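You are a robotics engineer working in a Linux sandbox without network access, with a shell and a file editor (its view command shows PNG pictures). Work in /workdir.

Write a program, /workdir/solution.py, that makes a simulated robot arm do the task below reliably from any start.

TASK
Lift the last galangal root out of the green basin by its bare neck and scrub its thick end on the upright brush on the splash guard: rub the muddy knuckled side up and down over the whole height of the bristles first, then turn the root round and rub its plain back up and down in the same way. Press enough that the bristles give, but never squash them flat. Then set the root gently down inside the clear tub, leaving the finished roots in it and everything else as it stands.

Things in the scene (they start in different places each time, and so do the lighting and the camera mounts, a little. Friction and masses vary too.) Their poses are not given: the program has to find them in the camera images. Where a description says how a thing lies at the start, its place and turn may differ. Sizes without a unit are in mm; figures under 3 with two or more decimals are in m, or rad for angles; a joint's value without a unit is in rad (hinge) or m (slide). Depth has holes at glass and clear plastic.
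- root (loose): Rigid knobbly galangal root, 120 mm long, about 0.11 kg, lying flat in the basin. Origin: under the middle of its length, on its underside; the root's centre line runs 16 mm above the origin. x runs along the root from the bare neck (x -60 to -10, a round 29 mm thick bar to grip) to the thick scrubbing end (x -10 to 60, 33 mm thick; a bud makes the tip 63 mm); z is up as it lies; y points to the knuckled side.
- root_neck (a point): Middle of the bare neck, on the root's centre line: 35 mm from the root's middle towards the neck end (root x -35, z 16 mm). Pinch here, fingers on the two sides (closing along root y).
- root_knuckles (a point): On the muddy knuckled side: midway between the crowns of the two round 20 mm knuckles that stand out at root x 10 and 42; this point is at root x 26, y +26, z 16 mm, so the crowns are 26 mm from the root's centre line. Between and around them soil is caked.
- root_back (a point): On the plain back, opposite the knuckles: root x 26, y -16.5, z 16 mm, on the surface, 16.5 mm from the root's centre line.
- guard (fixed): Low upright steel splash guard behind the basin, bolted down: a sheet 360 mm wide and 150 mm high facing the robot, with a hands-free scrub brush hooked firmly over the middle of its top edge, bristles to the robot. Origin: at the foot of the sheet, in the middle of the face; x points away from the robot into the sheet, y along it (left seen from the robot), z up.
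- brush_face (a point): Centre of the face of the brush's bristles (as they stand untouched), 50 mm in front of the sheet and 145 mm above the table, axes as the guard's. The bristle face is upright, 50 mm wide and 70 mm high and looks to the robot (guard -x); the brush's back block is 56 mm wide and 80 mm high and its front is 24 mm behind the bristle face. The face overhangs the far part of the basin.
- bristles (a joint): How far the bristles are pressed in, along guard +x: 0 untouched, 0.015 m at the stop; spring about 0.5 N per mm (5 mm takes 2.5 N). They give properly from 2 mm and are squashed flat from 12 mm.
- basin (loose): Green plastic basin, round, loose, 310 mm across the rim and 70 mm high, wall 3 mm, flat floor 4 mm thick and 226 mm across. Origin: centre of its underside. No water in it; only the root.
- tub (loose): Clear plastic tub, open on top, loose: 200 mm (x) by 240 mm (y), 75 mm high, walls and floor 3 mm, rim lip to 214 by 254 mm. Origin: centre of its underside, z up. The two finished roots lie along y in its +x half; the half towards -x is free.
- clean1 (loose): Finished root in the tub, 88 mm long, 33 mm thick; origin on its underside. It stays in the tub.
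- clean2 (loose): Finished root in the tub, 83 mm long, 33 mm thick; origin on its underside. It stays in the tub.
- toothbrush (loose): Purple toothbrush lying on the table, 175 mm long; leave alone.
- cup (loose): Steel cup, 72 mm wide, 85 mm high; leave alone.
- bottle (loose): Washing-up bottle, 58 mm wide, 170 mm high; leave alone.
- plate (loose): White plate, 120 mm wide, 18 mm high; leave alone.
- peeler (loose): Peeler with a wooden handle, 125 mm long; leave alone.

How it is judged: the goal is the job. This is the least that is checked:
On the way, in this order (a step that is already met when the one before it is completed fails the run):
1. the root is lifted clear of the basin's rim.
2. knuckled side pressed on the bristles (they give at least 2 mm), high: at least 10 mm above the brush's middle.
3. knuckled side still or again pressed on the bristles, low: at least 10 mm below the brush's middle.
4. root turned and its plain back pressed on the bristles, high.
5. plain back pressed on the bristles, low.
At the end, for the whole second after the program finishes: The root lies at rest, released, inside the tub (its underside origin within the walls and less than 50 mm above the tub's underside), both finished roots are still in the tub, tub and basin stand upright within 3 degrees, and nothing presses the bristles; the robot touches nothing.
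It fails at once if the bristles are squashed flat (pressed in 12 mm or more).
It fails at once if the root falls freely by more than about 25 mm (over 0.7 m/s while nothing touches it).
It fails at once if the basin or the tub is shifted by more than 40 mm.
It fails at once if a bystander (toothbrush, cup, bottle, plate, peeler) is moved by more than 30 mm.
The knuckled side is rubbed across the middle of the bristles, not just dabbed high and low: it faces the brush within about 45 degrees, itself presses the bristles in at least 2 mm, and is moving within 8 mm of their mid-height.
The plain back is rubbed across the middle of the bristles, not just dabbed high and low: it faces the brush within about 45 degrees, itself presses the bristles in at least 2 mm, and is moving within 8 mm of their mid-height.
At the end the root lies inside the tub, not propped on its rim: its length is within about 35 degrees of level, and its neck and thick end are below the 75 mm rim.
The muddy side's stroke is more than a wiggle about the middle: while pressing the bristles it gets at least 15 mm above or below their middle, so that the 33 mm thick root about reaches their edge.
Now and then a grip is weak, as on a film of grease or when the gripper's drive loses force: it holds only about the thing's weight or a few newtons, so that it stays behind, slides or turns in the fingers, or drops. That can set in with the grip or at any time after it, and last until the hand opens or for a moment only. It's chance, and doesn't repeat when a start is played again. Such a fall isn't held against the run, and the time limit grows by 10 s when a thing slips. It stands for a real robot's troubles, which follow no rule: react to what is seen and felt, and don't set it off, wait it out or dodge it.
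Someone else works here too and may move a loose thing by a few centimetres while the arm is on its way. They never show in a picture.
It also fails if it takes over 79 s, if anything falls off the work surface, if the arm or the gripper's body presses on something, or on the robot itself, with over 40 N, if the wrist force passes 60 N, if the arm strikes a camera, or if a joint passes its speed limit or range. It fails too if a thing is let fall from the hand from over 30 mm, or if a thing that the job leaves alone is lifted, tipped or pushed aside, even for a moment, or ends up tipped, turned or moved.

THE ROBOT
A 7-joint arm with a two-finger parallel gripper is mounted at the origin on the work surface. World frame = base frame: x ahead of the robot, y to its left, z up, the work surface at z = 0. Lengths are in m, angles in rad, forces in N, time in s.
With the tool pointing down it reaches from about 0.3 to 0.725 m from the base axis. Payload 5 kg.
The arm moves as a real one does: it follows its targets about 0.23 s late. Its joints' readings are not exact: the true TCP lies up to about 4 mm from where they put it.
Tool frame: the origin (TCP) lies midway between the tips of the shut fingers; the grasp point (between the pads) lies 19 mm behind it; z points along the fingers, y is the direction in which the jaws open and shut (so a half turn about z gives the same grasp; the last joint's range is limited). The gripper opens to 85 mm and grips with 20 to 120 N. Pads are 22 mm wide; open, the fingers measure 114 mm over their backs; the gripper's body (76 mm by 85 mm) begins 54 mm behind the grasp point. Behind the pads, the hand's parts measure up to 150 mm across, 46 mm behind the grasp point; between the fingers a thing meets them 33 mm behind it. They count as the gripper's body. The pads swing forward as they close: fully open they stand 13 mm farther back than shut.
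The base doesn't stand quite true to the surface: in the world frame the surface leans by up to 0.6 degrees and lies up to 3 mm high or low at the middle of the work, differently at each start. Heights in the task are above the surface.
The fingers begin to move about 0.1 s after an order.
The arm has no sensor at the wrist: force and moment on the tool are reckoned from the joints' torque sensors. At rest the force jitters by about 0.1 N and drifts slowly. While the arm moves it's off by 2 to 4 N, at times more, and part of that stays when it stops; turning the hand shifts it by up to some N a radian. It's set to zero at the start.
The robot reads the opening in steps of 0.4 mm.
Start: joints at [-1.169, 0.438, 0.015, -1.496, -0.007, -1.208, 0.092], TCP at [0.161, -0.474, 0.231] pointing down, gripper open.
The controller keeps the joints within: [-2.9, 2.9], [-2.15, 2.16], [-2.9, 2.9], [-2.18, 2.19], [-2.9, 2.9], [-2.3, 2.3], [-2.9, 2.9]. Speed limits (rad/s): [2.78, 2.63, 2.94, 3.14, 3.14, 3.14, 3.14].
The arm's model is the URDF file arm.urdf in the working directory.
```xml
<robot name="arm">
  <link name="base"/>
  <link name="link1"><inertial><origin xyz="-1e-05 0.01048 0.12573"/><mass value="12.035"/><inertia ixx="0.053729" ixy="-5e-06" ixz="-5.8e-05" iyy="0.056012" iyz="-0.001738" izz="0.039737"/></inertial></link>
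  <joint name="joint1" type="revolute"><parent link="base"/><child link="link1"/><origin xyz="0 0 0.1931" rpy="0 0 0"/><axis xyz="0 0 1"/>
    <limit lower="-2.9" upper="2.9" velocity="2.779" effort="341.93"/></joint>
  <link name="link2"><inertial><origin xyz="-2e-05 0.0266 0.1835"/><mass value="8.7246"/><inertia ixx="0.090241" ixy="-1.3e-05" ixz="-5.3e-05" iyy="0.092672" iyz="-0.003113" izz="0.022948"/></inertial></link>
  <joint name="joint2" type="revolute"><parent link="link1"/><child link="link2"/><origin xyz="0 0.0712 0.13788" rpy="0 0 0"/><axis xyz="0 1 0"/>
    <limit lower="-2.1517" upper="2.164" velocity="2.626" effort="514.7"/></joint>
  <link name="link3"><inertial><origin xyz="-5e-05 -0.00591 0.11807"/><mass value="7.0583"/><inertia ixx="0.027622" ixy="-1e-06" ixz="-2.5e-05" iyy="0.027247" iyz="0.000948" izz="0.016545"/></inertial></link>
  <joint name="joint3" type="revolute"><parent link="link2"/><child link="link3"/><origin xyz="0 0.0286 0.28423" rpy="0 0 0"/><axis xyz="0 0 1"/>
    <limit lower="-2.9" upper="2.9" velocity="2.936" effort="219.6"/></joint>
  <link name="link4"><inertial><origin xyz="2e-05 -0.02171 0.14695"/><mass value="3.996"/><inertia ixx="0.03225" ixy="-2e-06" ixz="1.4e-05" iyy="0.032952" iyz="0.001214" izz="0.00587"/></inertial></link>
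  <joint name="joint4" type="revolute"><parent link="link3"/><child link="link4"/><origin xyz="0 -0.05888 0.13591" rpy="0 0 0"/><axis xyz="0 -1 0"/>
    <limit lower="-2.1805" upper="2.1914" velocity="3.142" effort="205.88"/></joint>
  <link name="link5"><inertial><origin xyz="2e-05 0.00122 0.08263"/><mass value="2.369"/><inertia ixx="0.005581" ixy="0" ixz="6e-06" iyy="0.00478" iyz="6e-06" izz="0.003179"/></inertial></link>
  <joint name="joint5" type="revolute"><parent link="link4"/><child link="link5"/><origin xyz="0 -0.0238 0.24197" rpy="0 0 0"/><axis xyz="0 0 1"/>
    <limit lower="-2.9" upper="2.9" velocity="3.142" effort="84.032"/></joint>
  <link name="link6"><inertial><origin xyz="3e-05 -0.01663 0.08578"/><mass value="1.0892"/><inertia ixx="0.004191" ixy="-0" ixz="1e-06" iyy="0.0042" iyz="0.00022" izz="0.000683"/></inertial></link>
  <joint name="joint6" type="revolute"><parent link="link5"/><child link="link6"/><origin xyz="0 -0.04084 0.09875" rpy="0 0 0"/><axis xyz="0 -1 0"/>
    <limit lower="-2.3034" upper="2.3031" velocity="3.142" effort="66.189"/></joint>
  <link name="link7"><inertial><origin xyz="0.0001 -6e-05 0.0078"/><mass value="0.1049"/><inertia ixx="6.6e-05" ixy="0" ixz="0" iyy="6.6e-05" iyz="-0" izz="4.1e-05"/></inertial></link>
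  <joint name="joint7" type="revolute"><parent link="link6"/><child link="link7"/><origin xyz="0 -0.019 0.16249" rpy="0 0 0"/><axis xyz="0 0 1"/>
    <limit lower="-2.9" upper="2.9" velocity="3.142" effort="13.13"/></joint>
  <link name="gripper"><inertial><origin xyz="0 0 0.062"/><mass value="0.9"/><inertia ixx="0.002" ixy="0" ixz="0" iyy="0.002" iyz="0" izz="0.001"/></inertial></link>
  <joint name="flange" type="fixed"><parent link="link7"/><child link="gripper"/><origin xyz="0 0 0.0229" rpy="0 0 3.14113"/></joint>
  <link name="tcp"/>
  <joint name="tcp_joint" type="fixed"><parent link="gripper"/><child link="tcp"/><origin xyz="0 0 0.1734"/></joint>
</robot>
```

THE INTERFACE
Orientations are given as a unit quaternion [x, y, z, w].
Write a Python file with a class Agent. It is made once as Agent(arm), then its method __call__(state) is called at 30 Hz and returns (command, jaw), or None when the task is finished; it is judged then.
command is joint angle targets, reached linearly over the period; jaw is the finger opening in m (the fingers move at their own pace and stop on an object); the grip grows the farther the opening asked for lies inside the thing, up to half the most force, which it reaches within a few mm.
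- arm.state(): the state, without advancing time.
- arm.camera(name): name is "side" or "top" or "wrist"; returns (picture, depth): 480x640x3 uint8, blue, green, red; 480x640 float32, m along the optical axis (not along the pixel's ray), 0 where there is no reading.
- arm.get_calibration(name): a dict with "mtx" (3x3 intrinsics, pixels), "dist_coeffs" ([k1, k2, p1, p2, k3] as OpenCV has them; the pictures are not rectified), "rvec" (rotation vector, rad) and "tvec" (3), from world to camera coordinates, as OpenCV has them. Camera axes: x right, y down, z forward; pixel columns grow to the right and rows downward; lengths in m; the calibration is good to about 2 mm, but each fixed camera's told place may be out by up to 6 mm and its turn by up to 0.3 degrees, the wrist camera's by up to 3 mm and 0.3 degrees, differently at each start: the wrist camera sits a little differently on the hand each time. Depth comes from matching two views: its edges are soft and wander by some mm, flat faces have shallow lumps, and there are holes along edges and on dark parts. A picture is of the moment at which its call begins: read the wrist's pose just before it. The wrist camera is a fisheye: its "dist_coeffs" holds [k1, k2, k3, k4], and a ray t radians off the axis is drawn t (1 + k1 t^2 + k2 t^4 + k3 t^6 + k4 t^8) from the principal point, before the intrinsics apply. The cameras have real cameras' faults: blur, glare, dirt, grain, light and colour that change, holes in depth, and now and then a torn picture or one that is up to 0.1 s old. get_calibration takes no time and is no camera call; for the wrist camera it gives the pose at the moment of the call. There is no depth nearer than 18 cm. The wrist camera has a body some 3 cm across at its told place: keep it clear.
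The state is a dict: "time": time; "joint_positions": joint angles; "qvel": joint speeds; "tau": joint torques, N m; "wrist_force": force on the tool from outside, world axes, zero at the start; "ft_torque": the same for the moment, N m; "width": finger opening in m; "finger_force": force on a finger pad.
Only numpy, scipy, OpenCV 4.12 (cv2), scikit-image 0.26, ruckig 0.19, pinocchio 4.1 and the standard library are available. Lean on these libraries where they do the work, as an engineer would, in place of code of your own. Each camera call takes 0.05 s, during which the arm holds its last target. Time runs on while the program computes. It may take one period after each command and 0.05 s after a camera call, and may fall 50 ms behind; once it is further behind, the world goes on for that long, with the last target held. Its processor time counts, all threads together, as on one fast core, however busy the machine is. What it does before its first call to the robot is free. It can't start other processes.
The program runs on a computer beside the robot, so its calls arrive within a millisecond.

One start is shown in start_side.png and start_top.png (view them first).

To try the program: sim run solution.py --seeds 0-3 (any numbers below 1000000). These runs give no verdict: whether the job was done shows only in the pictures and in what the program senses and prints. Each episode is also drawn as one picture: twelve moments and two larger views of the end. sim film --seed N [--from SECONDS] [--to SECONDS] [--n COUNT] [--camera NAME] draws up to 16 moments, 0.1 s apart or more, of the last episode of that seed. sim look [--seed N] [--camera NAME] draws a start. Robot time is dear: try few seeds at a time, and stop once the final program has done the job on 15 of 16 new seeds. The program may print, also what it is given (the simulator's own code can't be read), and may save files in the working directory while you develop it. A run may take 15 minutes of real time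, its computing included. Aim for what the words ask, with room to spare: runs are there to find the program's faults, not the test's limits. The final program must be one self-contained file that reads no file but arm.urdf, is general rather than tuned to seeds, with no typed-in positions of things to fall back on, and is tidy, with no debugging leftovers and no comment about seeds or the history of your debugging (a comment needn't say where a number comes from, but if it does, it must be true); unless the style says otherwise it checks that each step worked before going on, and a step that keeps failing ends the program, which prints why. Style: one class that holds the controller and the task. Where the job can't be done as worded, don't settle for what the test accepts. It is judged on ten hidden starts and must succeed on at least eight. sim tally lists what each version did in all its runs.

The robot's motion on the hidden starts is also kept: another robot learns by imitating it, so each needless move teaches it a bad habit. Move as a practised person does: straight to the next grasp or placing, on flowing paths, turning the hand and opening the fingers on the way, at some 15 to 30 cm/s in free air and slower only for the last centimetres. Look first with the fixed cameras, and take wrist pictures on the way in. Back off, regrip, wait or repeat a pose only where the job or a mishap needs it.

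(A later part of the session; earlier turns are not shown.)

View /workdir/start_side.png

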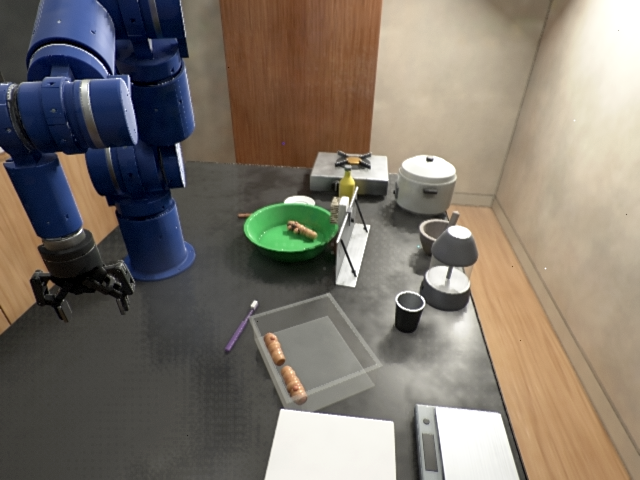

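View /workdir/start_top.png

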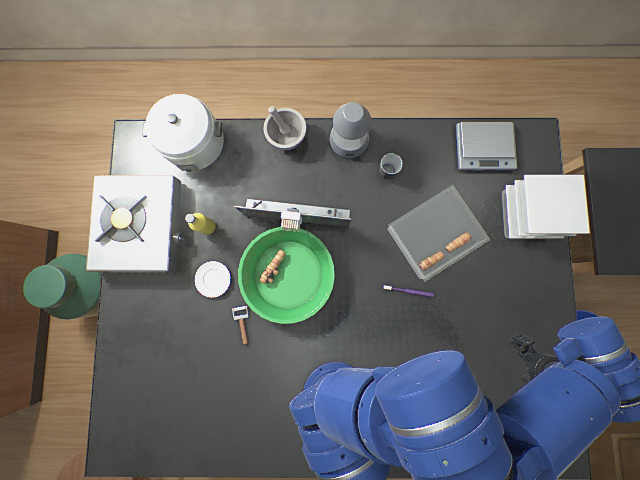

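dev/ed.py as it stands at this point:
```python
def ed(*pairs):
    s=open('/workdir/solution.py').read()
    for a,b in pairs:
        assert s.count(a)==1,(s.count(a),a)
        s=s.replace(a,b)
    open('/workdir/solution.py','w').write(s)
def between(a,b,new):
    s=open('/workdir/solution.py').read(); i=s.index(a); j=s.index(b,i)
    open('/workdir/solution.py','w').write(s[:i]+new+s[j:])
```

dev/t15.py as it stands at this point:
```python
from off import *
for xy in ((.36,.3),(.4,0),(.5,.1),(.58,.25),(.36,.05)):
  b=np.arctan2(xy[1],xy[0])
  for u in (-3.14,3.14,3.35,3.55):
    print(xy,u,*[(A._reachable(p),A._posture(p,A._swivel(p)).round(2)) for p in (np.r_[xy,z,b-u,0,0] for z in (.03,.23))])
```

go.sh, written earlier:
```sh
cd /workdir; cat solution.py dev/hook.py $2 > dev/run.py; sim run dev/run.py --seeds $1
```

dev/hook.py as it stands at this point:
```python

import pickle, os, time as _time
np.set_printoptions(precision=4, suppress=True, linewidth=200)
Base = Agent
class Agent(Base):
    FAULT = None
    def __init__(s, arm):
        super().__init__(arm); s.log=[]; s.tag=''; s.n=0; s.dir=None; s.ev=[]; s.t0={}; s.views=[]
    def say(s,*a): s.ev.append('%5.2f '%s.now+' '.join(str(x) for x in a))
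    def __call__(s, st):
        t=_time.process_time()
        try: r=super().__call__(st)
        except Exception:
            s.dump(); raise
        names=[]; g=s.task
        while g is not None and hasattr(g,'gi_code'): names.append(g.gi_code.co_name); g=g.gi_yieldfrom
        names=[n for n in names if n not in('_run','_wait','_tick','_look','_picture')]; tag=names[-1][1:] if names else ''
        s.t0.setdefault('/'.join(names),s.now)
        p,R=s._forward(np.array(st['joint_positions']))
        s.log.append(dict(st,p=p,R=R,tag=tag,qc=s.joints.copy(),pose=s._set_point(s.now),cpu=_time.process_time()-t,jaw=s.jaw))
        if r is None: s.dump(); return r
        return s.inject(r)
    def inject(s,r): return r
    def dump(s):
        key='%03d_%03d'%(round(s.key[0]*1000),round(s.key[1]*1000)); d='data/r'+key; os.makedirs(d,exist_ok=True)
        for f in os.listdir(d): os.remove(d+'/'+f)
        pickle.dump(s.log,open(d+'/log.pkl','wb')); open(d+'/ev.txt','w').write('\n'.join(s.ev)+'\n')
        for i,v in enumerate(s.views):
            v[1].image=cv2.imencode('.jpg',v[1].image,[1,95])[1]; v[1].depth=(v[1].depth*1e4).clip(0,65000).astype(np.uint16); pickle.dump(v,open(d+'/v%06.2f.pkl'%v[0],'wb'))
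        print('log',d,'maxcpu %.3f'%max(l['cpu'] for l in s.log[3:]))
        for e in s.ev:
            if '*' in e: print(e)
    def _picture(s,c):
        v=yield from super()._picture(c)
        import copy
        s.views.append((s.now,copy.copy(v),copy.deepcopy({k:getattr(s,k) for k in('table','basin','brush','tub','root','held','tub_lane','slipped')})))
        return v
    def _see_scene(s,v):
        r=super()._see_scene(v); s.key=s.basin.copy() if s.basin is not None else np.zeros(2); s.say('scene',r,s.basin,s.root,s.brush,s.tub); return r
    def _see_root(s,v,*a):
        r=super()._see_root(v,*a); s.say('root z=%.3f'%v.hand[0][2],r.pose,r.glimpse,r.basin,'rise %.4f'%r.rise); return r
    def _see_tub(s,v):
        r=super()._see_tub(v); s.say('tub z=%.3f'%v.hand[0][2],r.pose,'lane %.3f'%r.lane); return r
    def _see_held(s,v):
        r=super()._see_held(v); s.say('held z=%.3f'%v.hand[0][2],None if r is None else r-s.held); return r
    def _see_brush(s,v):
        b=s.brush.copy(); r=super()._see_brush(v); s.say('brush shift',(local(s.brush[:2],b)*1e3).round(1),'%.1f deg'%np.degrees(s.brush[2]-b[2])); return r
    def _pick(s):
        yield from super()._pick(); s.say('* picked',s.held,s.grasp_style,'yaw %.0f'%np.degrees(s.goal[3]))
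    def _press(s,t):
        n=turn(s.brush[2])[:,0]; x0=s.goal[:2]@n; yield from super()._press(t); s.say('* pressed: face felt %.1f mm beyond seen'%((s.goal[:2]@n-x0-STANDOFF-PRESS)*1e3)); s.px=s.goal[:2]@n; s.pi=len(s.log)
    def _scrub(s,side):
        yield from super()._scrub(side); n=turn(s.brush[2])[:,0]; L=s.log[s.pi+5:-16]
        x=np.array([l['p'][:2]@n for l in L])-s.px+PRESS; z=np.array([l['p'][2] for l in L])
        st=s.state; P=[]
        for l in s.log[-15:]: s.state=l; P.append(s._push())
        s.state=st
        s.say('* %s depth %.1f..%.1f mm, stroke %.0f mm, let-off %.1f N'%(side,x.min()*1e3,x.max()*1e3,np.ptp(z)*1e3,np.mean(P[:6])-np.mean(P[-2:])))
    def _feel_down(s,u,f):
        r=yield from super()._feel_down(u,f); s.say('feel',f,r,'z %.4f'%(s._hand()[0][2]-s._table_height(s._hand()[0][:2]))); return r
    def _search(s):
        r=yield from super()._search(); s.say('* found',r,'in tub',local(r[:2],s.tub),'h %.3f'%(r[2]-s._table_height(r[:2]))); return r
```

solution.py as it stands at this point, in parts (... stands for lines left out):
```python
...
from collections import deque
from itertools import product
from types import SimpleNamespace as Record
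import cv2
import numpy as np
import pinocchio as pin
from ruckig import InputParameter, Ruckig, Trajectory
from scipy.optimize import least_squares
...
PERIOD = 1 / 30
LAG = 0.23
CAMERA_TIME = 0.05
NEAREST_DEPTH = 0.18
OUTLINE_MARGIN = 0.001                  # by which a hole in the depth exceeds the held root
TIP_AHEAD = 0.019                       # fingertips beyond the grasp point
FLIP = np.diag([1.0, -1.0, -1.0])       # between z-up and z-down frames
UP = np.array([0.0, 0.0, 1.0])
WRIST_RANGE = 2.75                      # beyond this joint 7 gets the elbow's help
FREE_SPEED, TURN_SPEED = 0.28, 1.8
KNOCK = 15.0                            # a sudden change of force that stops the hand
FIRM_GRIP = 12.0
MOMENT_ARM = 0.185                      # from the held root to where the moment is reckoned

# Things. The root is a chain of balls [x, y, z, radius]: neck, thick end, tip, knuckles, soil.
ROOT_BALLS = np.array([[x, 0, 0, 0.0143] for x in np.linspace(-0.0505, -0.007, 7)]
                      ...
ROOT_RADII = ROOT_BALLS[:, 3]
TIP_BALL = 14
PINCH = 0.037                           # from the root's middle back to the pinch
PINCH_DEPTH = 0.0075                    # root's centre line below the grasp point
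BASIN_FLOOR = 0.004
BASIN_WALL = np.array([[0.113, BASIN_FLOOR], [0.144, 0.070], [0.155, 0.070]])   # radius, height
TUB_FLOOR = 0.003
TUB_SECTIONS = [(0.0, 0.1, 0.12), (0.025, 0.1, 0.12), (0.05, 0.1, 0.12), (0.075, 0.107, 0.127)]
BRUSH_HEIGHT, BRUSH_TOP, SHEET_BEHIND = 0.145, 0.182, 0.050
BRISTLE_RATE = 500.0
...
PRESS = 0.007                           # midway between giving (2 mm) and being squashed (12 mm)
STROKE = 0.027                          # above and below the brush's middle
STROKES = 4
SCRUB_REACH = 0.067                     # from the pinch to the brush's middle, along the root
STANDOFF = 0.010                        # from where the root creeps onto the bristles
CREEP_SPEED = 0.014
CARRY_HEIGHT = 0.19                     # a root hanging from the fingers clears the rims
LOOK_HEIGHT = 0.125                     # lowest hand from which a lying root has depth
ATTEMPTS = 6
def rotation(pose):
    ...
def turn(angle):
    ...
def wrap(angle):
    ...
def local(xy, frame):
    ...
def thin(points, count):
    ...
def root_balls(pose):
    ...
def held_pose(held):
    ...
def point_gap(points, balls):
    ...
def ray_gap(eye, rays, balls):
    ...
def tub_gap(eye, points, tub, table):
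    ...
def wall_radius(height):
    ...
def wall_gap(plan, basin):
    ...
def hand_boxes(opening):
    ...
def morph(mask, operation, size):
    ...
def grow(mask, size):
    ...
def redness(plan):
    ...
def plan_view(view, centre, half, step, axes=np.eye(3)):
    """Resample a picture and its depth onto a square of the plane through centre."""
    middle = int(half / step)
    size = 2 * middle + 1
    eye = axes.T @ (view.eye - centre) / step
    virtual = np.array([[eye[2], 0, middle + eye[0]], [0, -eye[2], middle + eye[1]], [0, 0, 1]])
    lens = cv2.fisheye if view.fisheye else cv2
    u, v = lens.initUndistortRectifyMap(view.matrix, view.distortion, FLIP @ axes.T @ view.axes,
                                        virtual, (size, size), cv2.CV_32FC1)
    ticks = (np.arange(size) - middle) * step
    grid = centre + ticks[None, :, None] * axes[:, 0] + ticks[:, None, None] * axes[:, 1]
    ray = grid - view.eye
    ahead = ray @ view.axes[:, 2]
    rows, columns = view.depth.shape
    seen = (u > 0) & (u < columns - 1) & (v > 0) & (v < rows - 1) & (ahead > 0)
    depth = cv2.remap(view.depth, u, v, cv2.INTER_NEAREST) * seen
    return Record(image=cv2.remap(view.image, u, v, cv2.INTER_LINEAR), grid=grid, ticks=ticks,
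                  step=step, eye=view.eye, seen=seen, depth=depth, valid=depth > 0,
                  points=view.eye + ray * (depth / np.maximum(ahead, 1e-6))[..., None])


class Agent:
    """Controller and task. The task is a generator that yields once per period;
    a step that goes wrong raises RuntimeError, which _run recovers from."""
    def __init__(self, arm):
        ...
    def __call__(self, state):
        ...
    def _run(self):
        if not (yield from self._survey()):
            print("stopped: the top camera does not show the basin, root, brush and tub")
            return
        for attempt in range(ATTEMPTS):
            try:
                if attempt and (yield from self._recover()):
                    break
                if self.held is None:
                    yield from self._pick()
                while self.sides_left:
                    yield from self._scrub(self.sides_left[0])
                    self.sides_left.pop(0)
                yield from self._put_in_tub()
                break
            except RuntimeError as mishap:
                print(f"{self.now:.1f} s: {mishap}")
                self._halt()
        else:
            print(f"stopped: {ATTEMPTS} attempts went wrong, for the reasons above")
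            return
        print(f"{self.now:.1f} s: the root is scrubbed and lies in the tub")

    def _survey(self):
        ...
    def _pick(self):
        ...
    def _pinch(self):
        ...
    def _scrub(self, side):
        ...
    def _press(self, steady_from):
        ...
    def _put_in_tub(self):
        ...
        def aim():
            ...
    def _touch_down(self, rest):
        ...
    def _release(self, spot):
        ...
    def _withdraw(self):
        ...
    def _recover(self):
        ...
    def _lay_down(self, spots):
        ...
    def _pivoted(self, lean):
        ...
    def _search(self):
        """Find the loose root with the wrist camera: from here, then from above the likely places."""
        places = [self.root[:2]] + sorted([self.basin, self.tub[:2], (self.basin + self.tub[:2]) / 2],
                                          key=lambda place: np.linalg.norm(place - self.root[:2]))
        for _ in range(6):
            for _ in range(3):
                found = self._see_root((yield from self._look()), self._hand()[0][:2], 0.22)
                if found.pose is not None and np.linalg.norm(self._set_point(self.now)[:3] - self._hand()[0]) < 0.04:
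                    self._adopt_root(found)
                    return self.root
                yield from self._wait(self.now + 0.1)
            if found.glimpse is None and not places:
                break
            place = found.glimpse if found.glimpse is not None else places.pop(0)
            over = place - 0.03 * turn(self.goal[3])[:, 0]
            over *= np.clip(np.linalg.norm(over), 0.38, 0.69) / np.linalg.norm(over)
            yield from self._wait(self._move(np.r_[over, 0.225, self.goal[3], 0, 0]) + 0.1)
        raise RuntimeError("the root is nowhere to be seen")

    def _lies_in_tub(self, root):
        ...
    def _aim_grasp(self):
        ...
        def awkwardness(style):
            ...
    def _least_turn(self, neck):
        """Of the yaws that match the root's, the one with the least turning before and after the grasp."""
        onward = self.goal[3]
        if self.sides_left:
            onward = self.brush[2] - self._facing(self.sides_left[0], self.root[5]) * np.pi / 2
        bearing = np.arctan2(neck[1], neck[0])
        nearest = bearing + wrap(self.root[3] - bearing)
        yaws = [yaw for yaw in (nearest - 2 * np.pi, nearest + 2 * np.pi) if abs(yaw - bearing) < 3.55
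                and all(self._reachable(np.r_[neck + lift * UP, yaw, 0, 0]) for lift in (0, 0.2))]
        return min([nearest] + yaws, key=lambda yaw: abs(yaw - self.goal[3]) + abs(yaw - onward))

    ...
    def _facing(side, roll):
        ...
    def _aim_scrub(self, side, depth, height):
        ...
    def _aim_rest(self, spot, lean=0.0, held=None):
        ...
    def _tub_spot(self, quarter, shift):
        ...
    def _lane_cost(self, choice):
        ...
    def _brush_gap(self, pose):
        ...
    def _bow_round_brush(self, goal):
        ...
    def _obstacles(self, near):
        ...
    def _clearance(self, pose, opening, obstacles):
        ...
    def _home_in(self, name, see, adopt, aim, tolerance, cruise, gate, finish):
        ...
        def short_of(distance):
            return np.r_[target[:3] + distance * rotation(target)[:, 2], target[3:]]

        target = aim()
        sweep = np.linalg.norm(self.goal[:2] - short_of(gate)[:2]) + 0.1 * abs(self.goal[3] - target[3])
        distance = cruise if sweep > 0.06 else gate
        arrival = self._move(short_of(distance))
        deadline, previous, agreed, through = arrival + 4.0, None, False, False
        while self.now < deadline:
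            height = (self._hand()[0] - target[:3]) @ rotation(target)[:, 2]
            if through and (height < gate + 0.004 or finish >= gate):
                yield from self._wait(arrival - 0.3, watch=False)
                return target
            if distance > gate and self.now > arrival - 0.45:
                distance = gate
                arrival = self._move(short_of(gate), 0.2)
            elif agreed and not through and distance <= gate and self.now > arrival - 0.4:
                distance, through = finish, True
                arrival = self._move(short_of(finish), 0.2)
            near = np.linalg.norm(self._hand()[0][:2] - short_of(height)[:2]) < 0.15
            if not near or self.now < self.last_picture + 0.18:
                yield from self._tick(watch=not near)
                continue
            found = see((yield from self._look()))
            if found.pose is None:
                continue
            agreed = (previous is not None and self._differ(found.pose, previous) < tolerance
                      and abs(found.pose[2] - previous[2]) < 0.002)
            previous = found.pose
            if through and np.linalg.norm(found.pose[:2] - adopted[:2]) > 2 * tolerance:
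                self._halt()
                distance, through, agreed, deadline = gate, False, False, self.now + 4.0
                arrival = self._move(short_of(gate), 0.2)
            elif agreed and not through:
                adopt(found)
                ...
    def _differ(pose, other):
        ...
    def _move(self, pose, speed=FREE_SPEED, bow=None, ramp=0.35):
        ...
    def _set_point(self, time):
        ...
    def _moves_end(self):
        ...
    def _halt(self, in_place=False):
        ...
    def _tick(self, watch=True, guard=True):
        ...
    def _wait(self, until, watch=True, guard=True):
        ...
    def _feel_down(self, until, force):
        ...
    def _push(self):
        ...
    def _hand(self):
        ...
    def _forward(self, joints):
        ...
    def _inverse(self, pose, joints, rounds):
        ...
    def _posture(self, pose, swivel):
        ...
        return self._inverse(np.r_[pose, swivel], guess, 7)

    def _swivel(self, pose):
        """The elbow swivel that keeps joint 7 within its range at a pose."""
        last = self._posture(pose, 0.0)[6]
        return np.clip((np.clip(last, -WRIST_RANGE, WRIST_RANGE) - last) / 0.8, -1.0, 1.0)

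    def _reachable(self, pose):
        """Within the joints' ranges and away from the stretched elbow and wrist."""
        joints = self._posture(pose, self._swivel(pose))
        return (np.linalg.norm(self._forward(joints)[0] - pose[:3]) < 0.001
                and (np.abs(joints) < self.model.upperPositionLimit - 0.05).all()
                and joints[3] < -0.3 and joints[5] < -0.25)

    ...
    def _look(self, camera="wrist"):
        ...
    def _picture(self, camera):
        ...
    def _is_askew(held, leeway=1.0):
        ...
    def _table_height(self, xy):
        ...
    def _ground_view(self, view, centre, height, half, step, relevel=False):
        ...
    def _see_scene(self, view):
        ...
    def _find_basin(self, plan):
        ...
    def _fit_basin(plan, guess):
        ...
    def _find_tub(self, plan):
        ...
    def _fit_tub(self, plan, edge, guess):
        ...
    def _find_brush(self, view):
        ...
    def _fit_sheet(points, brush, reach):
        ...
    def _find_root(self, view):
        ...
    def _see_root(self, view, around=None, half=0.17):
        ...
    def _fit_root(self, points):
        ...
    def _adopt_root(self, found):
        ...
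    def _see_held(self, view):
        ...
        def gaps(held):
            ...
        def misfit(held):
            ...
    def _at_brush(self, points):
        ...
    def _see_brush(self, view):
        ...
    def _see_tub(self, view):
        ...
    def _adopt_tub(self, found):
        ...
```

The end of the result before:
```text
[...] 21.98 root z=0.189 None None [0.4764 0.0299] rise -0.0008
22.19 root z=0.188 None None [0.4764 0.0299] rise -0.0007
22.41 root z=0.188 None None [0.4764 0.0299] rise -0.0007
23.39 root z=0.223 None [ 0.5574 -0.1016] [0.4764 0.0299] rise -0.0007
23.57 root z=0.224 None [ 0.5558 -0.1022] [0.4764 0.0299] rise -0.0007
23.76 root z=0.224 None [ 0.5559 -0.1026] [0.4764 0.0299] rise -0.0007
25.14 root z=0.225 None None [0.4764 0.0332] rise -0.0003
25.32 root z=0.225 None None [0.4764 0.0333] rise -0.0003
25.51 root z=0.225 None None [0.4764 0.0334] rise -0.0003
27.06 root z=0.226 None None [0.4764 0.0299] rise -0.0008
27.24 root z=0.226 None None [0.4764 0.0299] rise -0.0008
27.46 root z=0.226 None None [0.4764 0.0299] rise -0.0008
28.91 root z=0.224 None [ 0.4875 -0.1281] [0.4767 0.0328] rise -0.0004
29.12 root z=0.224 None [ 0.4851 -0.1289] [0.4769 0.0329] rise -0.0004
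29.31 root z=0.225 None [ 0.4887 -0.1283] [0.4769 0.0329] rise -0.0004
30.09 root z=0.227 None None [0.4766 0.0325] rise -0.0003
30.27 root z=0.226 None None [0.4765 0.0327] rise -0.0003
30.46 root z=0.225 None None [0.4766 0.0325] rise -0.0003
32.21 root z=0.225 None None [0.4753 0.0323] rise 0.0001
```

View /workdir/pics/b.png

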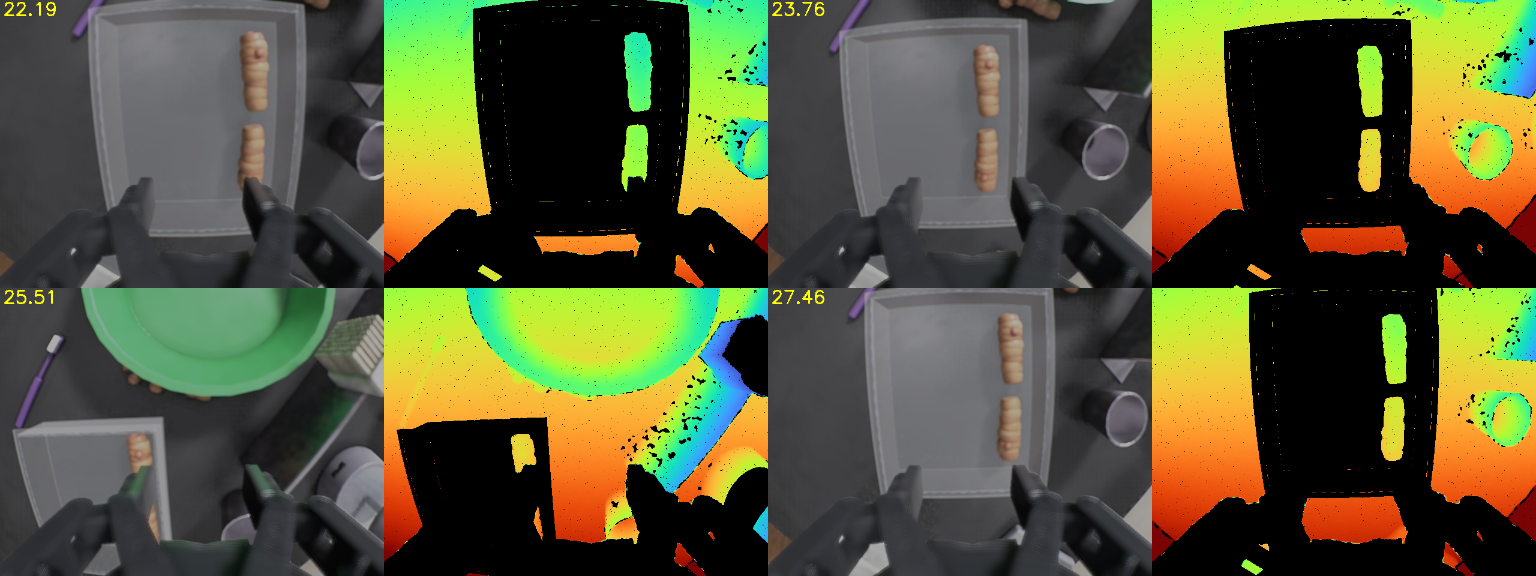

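```bash
cd /workdir; cat > dev/e7.py <<'E'
from ed import *
between('''        """The elbow swivel that keeps''','    def _reachable','''        """The least elbow swivel that keeps the elbow and the last joint well within their
        ranges below a pose, down at the table, so that it need not change on the way down."""
        low = np.r_[pose[:2], min(pose[2], 0.04), pose[3:]]
        best = (np.inf, 0.0)
        for swivel in [0.0, self.goal[6]] + sorted(np.linspace(-1, 1, 21), key=abs):
            joints = self._posture(low, swivel)
            best = min(best, (max(abs(joints[6]) - WRIST_RANGE, abs(joints[3]) - ELBOW_RANGE), swivel))
            if best[0] <= 0:
                break
        return best[1]

''')
ed(("WRIST_RANGE = 2.75                      # beyond this joint 7 gets the elbow's help","WRIST_RANGE, ELBOW_RANGE = 2.8, 2.1     # of joints 7 and 4, with room to spare"),
("""        yaws = [yaw for yaw in (nearest - 2 * np.pi, nearest + 2 * np.pi) if abs(yaw - bearing) < 3.55
                and all(self._reachable(np.r_[neck + lift * UP, yaw, 0, 0]) for lift in (0, 0.2))]
        return min([nearest] + yaws, key=lambda yaw: abs(yaw - self.goal[3]) + abs(yaw - onward))
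""","""        yaws = sorted((yaw for yaw in nearest + 2 * np.pi * np.arange(-1, 2) if abs(yaw - bearing) < 3.5),
                      key=lambda yaw: abs(yaw - self.goal[3]) + abs(yaw - onward))
        return next((yaw for yaw in yaws if self._reachable(np.r_[neck, yaw, 0, 0])), nearest)
"""),
("""        raise RuntimeError("the root is nowhere to be seen")""","""        raise LookupError("the root is nowhere in full view")"""),
("""                self._halt()
        else:
""","""                self._halt()
            except LookupError as dead_end:
                print(f"stopped: {dead_end}")
                return
        else:
"""),
("a step that goes wrong raises RuntimeError, which _run recovers from.","a step that goes wrong raises RuntimeError, which _run recovers from, or\n    LookupError if the root is lost for good."),
)
E
cd dev; python e7.py; cd ..; sed -i "s|s.t0.setdefault('/'.join(names),s.now)|s.t0.setdefault('/'.join(dict.fromkeys(names)),s.now)|" dev/hook.py; sed -i 's/^for xy/A.goal=np.zeros(7)\nfor xy/; s/(.03,.23)/(.03,)/; s/3.55/3.5/;s/(-3.14,/(0,-3.14,/' dev/t15.py; python dev/t15.py; sh dev/go.sh 0-2 dev/fa.py
```

```text
(0.36, 0.3) 0 (np.True_, array([ 0.79,  0.71,  0.  , -1.83, -0.  , -0.6 ,  0.09]))
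(0.36, 0.3) -3.14 (np.True_, array([ 0.56,  0.64,  0.3 , -1.96, -0.32, -0.59, -2.76]))
(0.36, 0.3) 3.14 (np.True_, array([ 1.09,  0.92, -0.5 , -1.63,  0.59, -0.75,  2.76]))
(0.36, 0.3) 3.35 (np.True_, array([ 1.2 ,  1.09, -0.8 , -1.54,  0.93, -0.92,  2.74]))
(0.36, 0.3) 3.5 (np.True_, array([ 1.25,  1.23, -1.  , -1.5 ,  1.14, -1.06,  2.77]))
(0.4, 0) 0 (np.True_, array([ 0.11,  0.62,  0.  , -2.05, -0.  , -0.47,  0.11]))
(0.4, 0) -3.14 (np.False_, array([-0.05,  0.57,  0.2 , -2.15, -0.25, -0.45, -2.8 ]))
(0.4, 0) 3.14 (np.True_, array([ 0.38,  0.78, -0.4 , -1.88,  0.51, -0.59,  2.78]))
(0.4, 0) 3.35 (np.True_, array([ 0.48,  0.89, -0.6 , -1.81,  0.76, -0.69,  2.79]))
(0.4, 0) 3.5 (np.True_, array([ 0.57,  1.02, -0.8 , -1.76,  0.99, -0.82,  2.77]))
(0.5, 0.1) 0 (np.True_, array([ 0.28,  0.77,  0.  , -1.69, -0.  , -0.69,  0.08]))
(0.5, 0.1) -3.14 (np.True_, array([ 0.07,  0.7 ,  0.3 , -1.81, -0.31, -0.67, -2.79]))
(0.5, 0.1) 3.14 (np.True_, array([ 0.56,  0.97, -0.5 , -1.49,  0.57, -0.83,  2.8 ]))
(0.5, 0.1) 3.35 (np.True_, array([ 0.67,  1.14, -0.8 , -1.41,  0.9 , -0.98,  2.8 ]))
(0.5, 0.1) 3.5 (np.True_, array([ 0.71,  1.27, -1.  , -1.37,  1.12, -1.11,  2.84]))
(0.58, 0.25) 0 (np.True_, array([ 0.47,  0.98,  0.  , -1.19, -0.  , -0.97,  0.07]))
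(0.58, 0.25) -3.14 (np.True_, array([ 0.18,  0.89,  0.5 , -1.4 , -0.47, -0.97, -2.75]))
(0.58, 0.25) 3.14 (np.True_, array([ 0.73,  1.3 , -0.8 , -0.93,  0.85, -1.18,  2.79]))
(0.58, 0.25) 3.35 (np.False_, array([ 0.75,  1.39, -1.  , -0.9 ,  1.05, -1.26,  2.93]))
(0.58, 0.25) 3.5 (np.False_, array([ 0.75,  1.39, -1.  , -0.9 ,  1.05, -1.26,  3.08]))
(0.36, 0.05) 0 (np.True_, array([ 0.4 ,  0.64, -0.2 , -2.07,  0.28, -0.45, -0.15]))
(0.36, 0.05) -3.14 (np.False_, array([ 0.18,  0.55,  0.1 , -2.22, -0.14, -0.38, -2.89]))
(0.36, 0.05) 3.14 (np.True_, array([ 0.53,  0.73, -0.4 , -1.99,  0.55, -0.53,  2.75]))
(0.36, 0.05) 3.35 (np.True_, array([ 0.64,  0.85, -0.6 , -1.92,  0.8 , -0.63,  2.74]))
(0.36, 0.05) 3.5 (np.True_, array([ 0.69,  0.91, -0.7 , -1.89,  0.91, -0.7 ,  2.79]))
seed 0: ran (36.38 s, 0.34 s of it while the program computed)
  peaks (forces smoothed over 0.04 s; joint_speed as a share of its limit): {'wrist_N': 5.9, 'joint_speed': 0.68}
  printed:
    10.3 s: the grip has gone weak
    10.6 s: the root slipped out of the fingers
    34.9 s: the root is scrubbed and lies in the tub
    log data/r515_230 maxcpu 0.050
     5.76 * picked [ 0.0374  0.     -0.0085 -0.0104 -0.0376] (0, 0, 0, 0, 0.055) yaw -160
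     8.96 * pressed: face felt 0.3 mm beyond seen
     9.91 * INJECT _scrub/_press 2.3 0.04 0.3
    11.04 * found [ 0.5359  0.2308  0.0246 -1.4436  0.0165  3.0893] in tub [-0.4205  0.1751] h 0.018
    14.32 * picked [ 0.037   0.     -0.0082  0.0103  3.1022] (0, 0, 0, 0, 0.055) yaw -82
    18.41 * pressed: face felt 1.0 mm beyond seen
    22.07 * knuckles depth 4.0..9.0 mm, stroke 51 mm, let-off 3.2 N
    26.06 * pressed: face felt 0.1 mm beyond seen
    29.73 * back depth 4.8..8.1 mm, stroke 51 mm, let-off 4.8 N
    34.94 * found [ 0.4028 -0.1859  0.0212 -2.9884  0.007   3.0873] in tub [-0.0168 -0.0086] h 0.018
seed 1: ran (27.55 s, 0.32 s of it while the program computed)
  peaks (forces smoothed over 0.04 s; joint_speed as a share of its limit): {'wrist_N': 5.92, 'joint_speed': 0.66}
  printed:
    26.1 s: the root is scrubbed and lies in the tub
    log data/r496_128 maxcpu 0.036
     5.28 * picked [ 0.037   0.     -0.0082 -0.0146 -0.0462] (0, 0, 0, 0, 0.055) yaw 131
     9.82 * pressed: face felt 0.6 mm beyond seen
    13.48 * knuckles depth 4.0..9.2 mm, stroke 52 mm, let-off 3.7 N
    14.43 * INJECT _scrub/_press 6.0 0.0291 0.25
    17.65 * pressed: face felt 0.0 mm beyond seen
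    21.32 * back depth 3.8..9.3 mm, stroke 51 mm, let-off 4.5 N
    26.15 * found [ 0.5659 -0.2531  0.0192  0.6007 -0.0003 -0.01  ] in tub [-0.0183 -0.0095] h 0.018
seed 2: ran (40.43 s, 0.33 s of it while the program computed)
  peaks (forces smoothed over 0.04 s; joint_speed as a share of its limit): {'wrist_N': 7.56, 'joint_speed': 0.67}
  printed:
    9.2 s: the grip has gone weak
    39.0 s: the root is scrubbed and lies in the tub
    log data/r530_061 maxcpu 0.033
     5.28 * picked [ 0.0366  0.     -0.0083 -0.0011 -0.0456] (0, 0, 0, 0, 0.055) yaw -64
     8.25 * pressed: face felt 0.9 mm beyond seen
     8.82 * INJECT _scrub/_press 2.0 0.0289 99
    16.25 * found [ 0.5184  0.0596  0.0192 -1.6726  0.0033 -0.025 ] in tub [-0.3093  0.2914] h 0.019
    19.50 * picked [ 0.0367  0.     -0.0083  0.0014 -0.0279] (0, 0, 0, 0, 0.055) yaw -96
    22.33 * pressed: face felt 0.3 mm beyond seen
    26.00 * knuckles depth 4.1..9.1 mm, stroke 51 mm, let-off 3.8 N
    30.17 * pressed: face felt -0.3 mm beyond seen
    33.83 * back depth 4.0..9.3 mm, stroke 51 mm, let-off 4.4 N
    39.00 * found [ 0.4418 -0.3408  0.0154  0.6053 -0.0116 -0.0268] in tub [-0.0176  0.0068] h 0.019
seed 0 drawn, picture: /workdir/pics/film_37_0.png
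seed 1 drawn, picture: /workdir/pics/film_37_1.png
seed 2 drawn, picture: /workdir/pics/film_37_2.png
3 run
```

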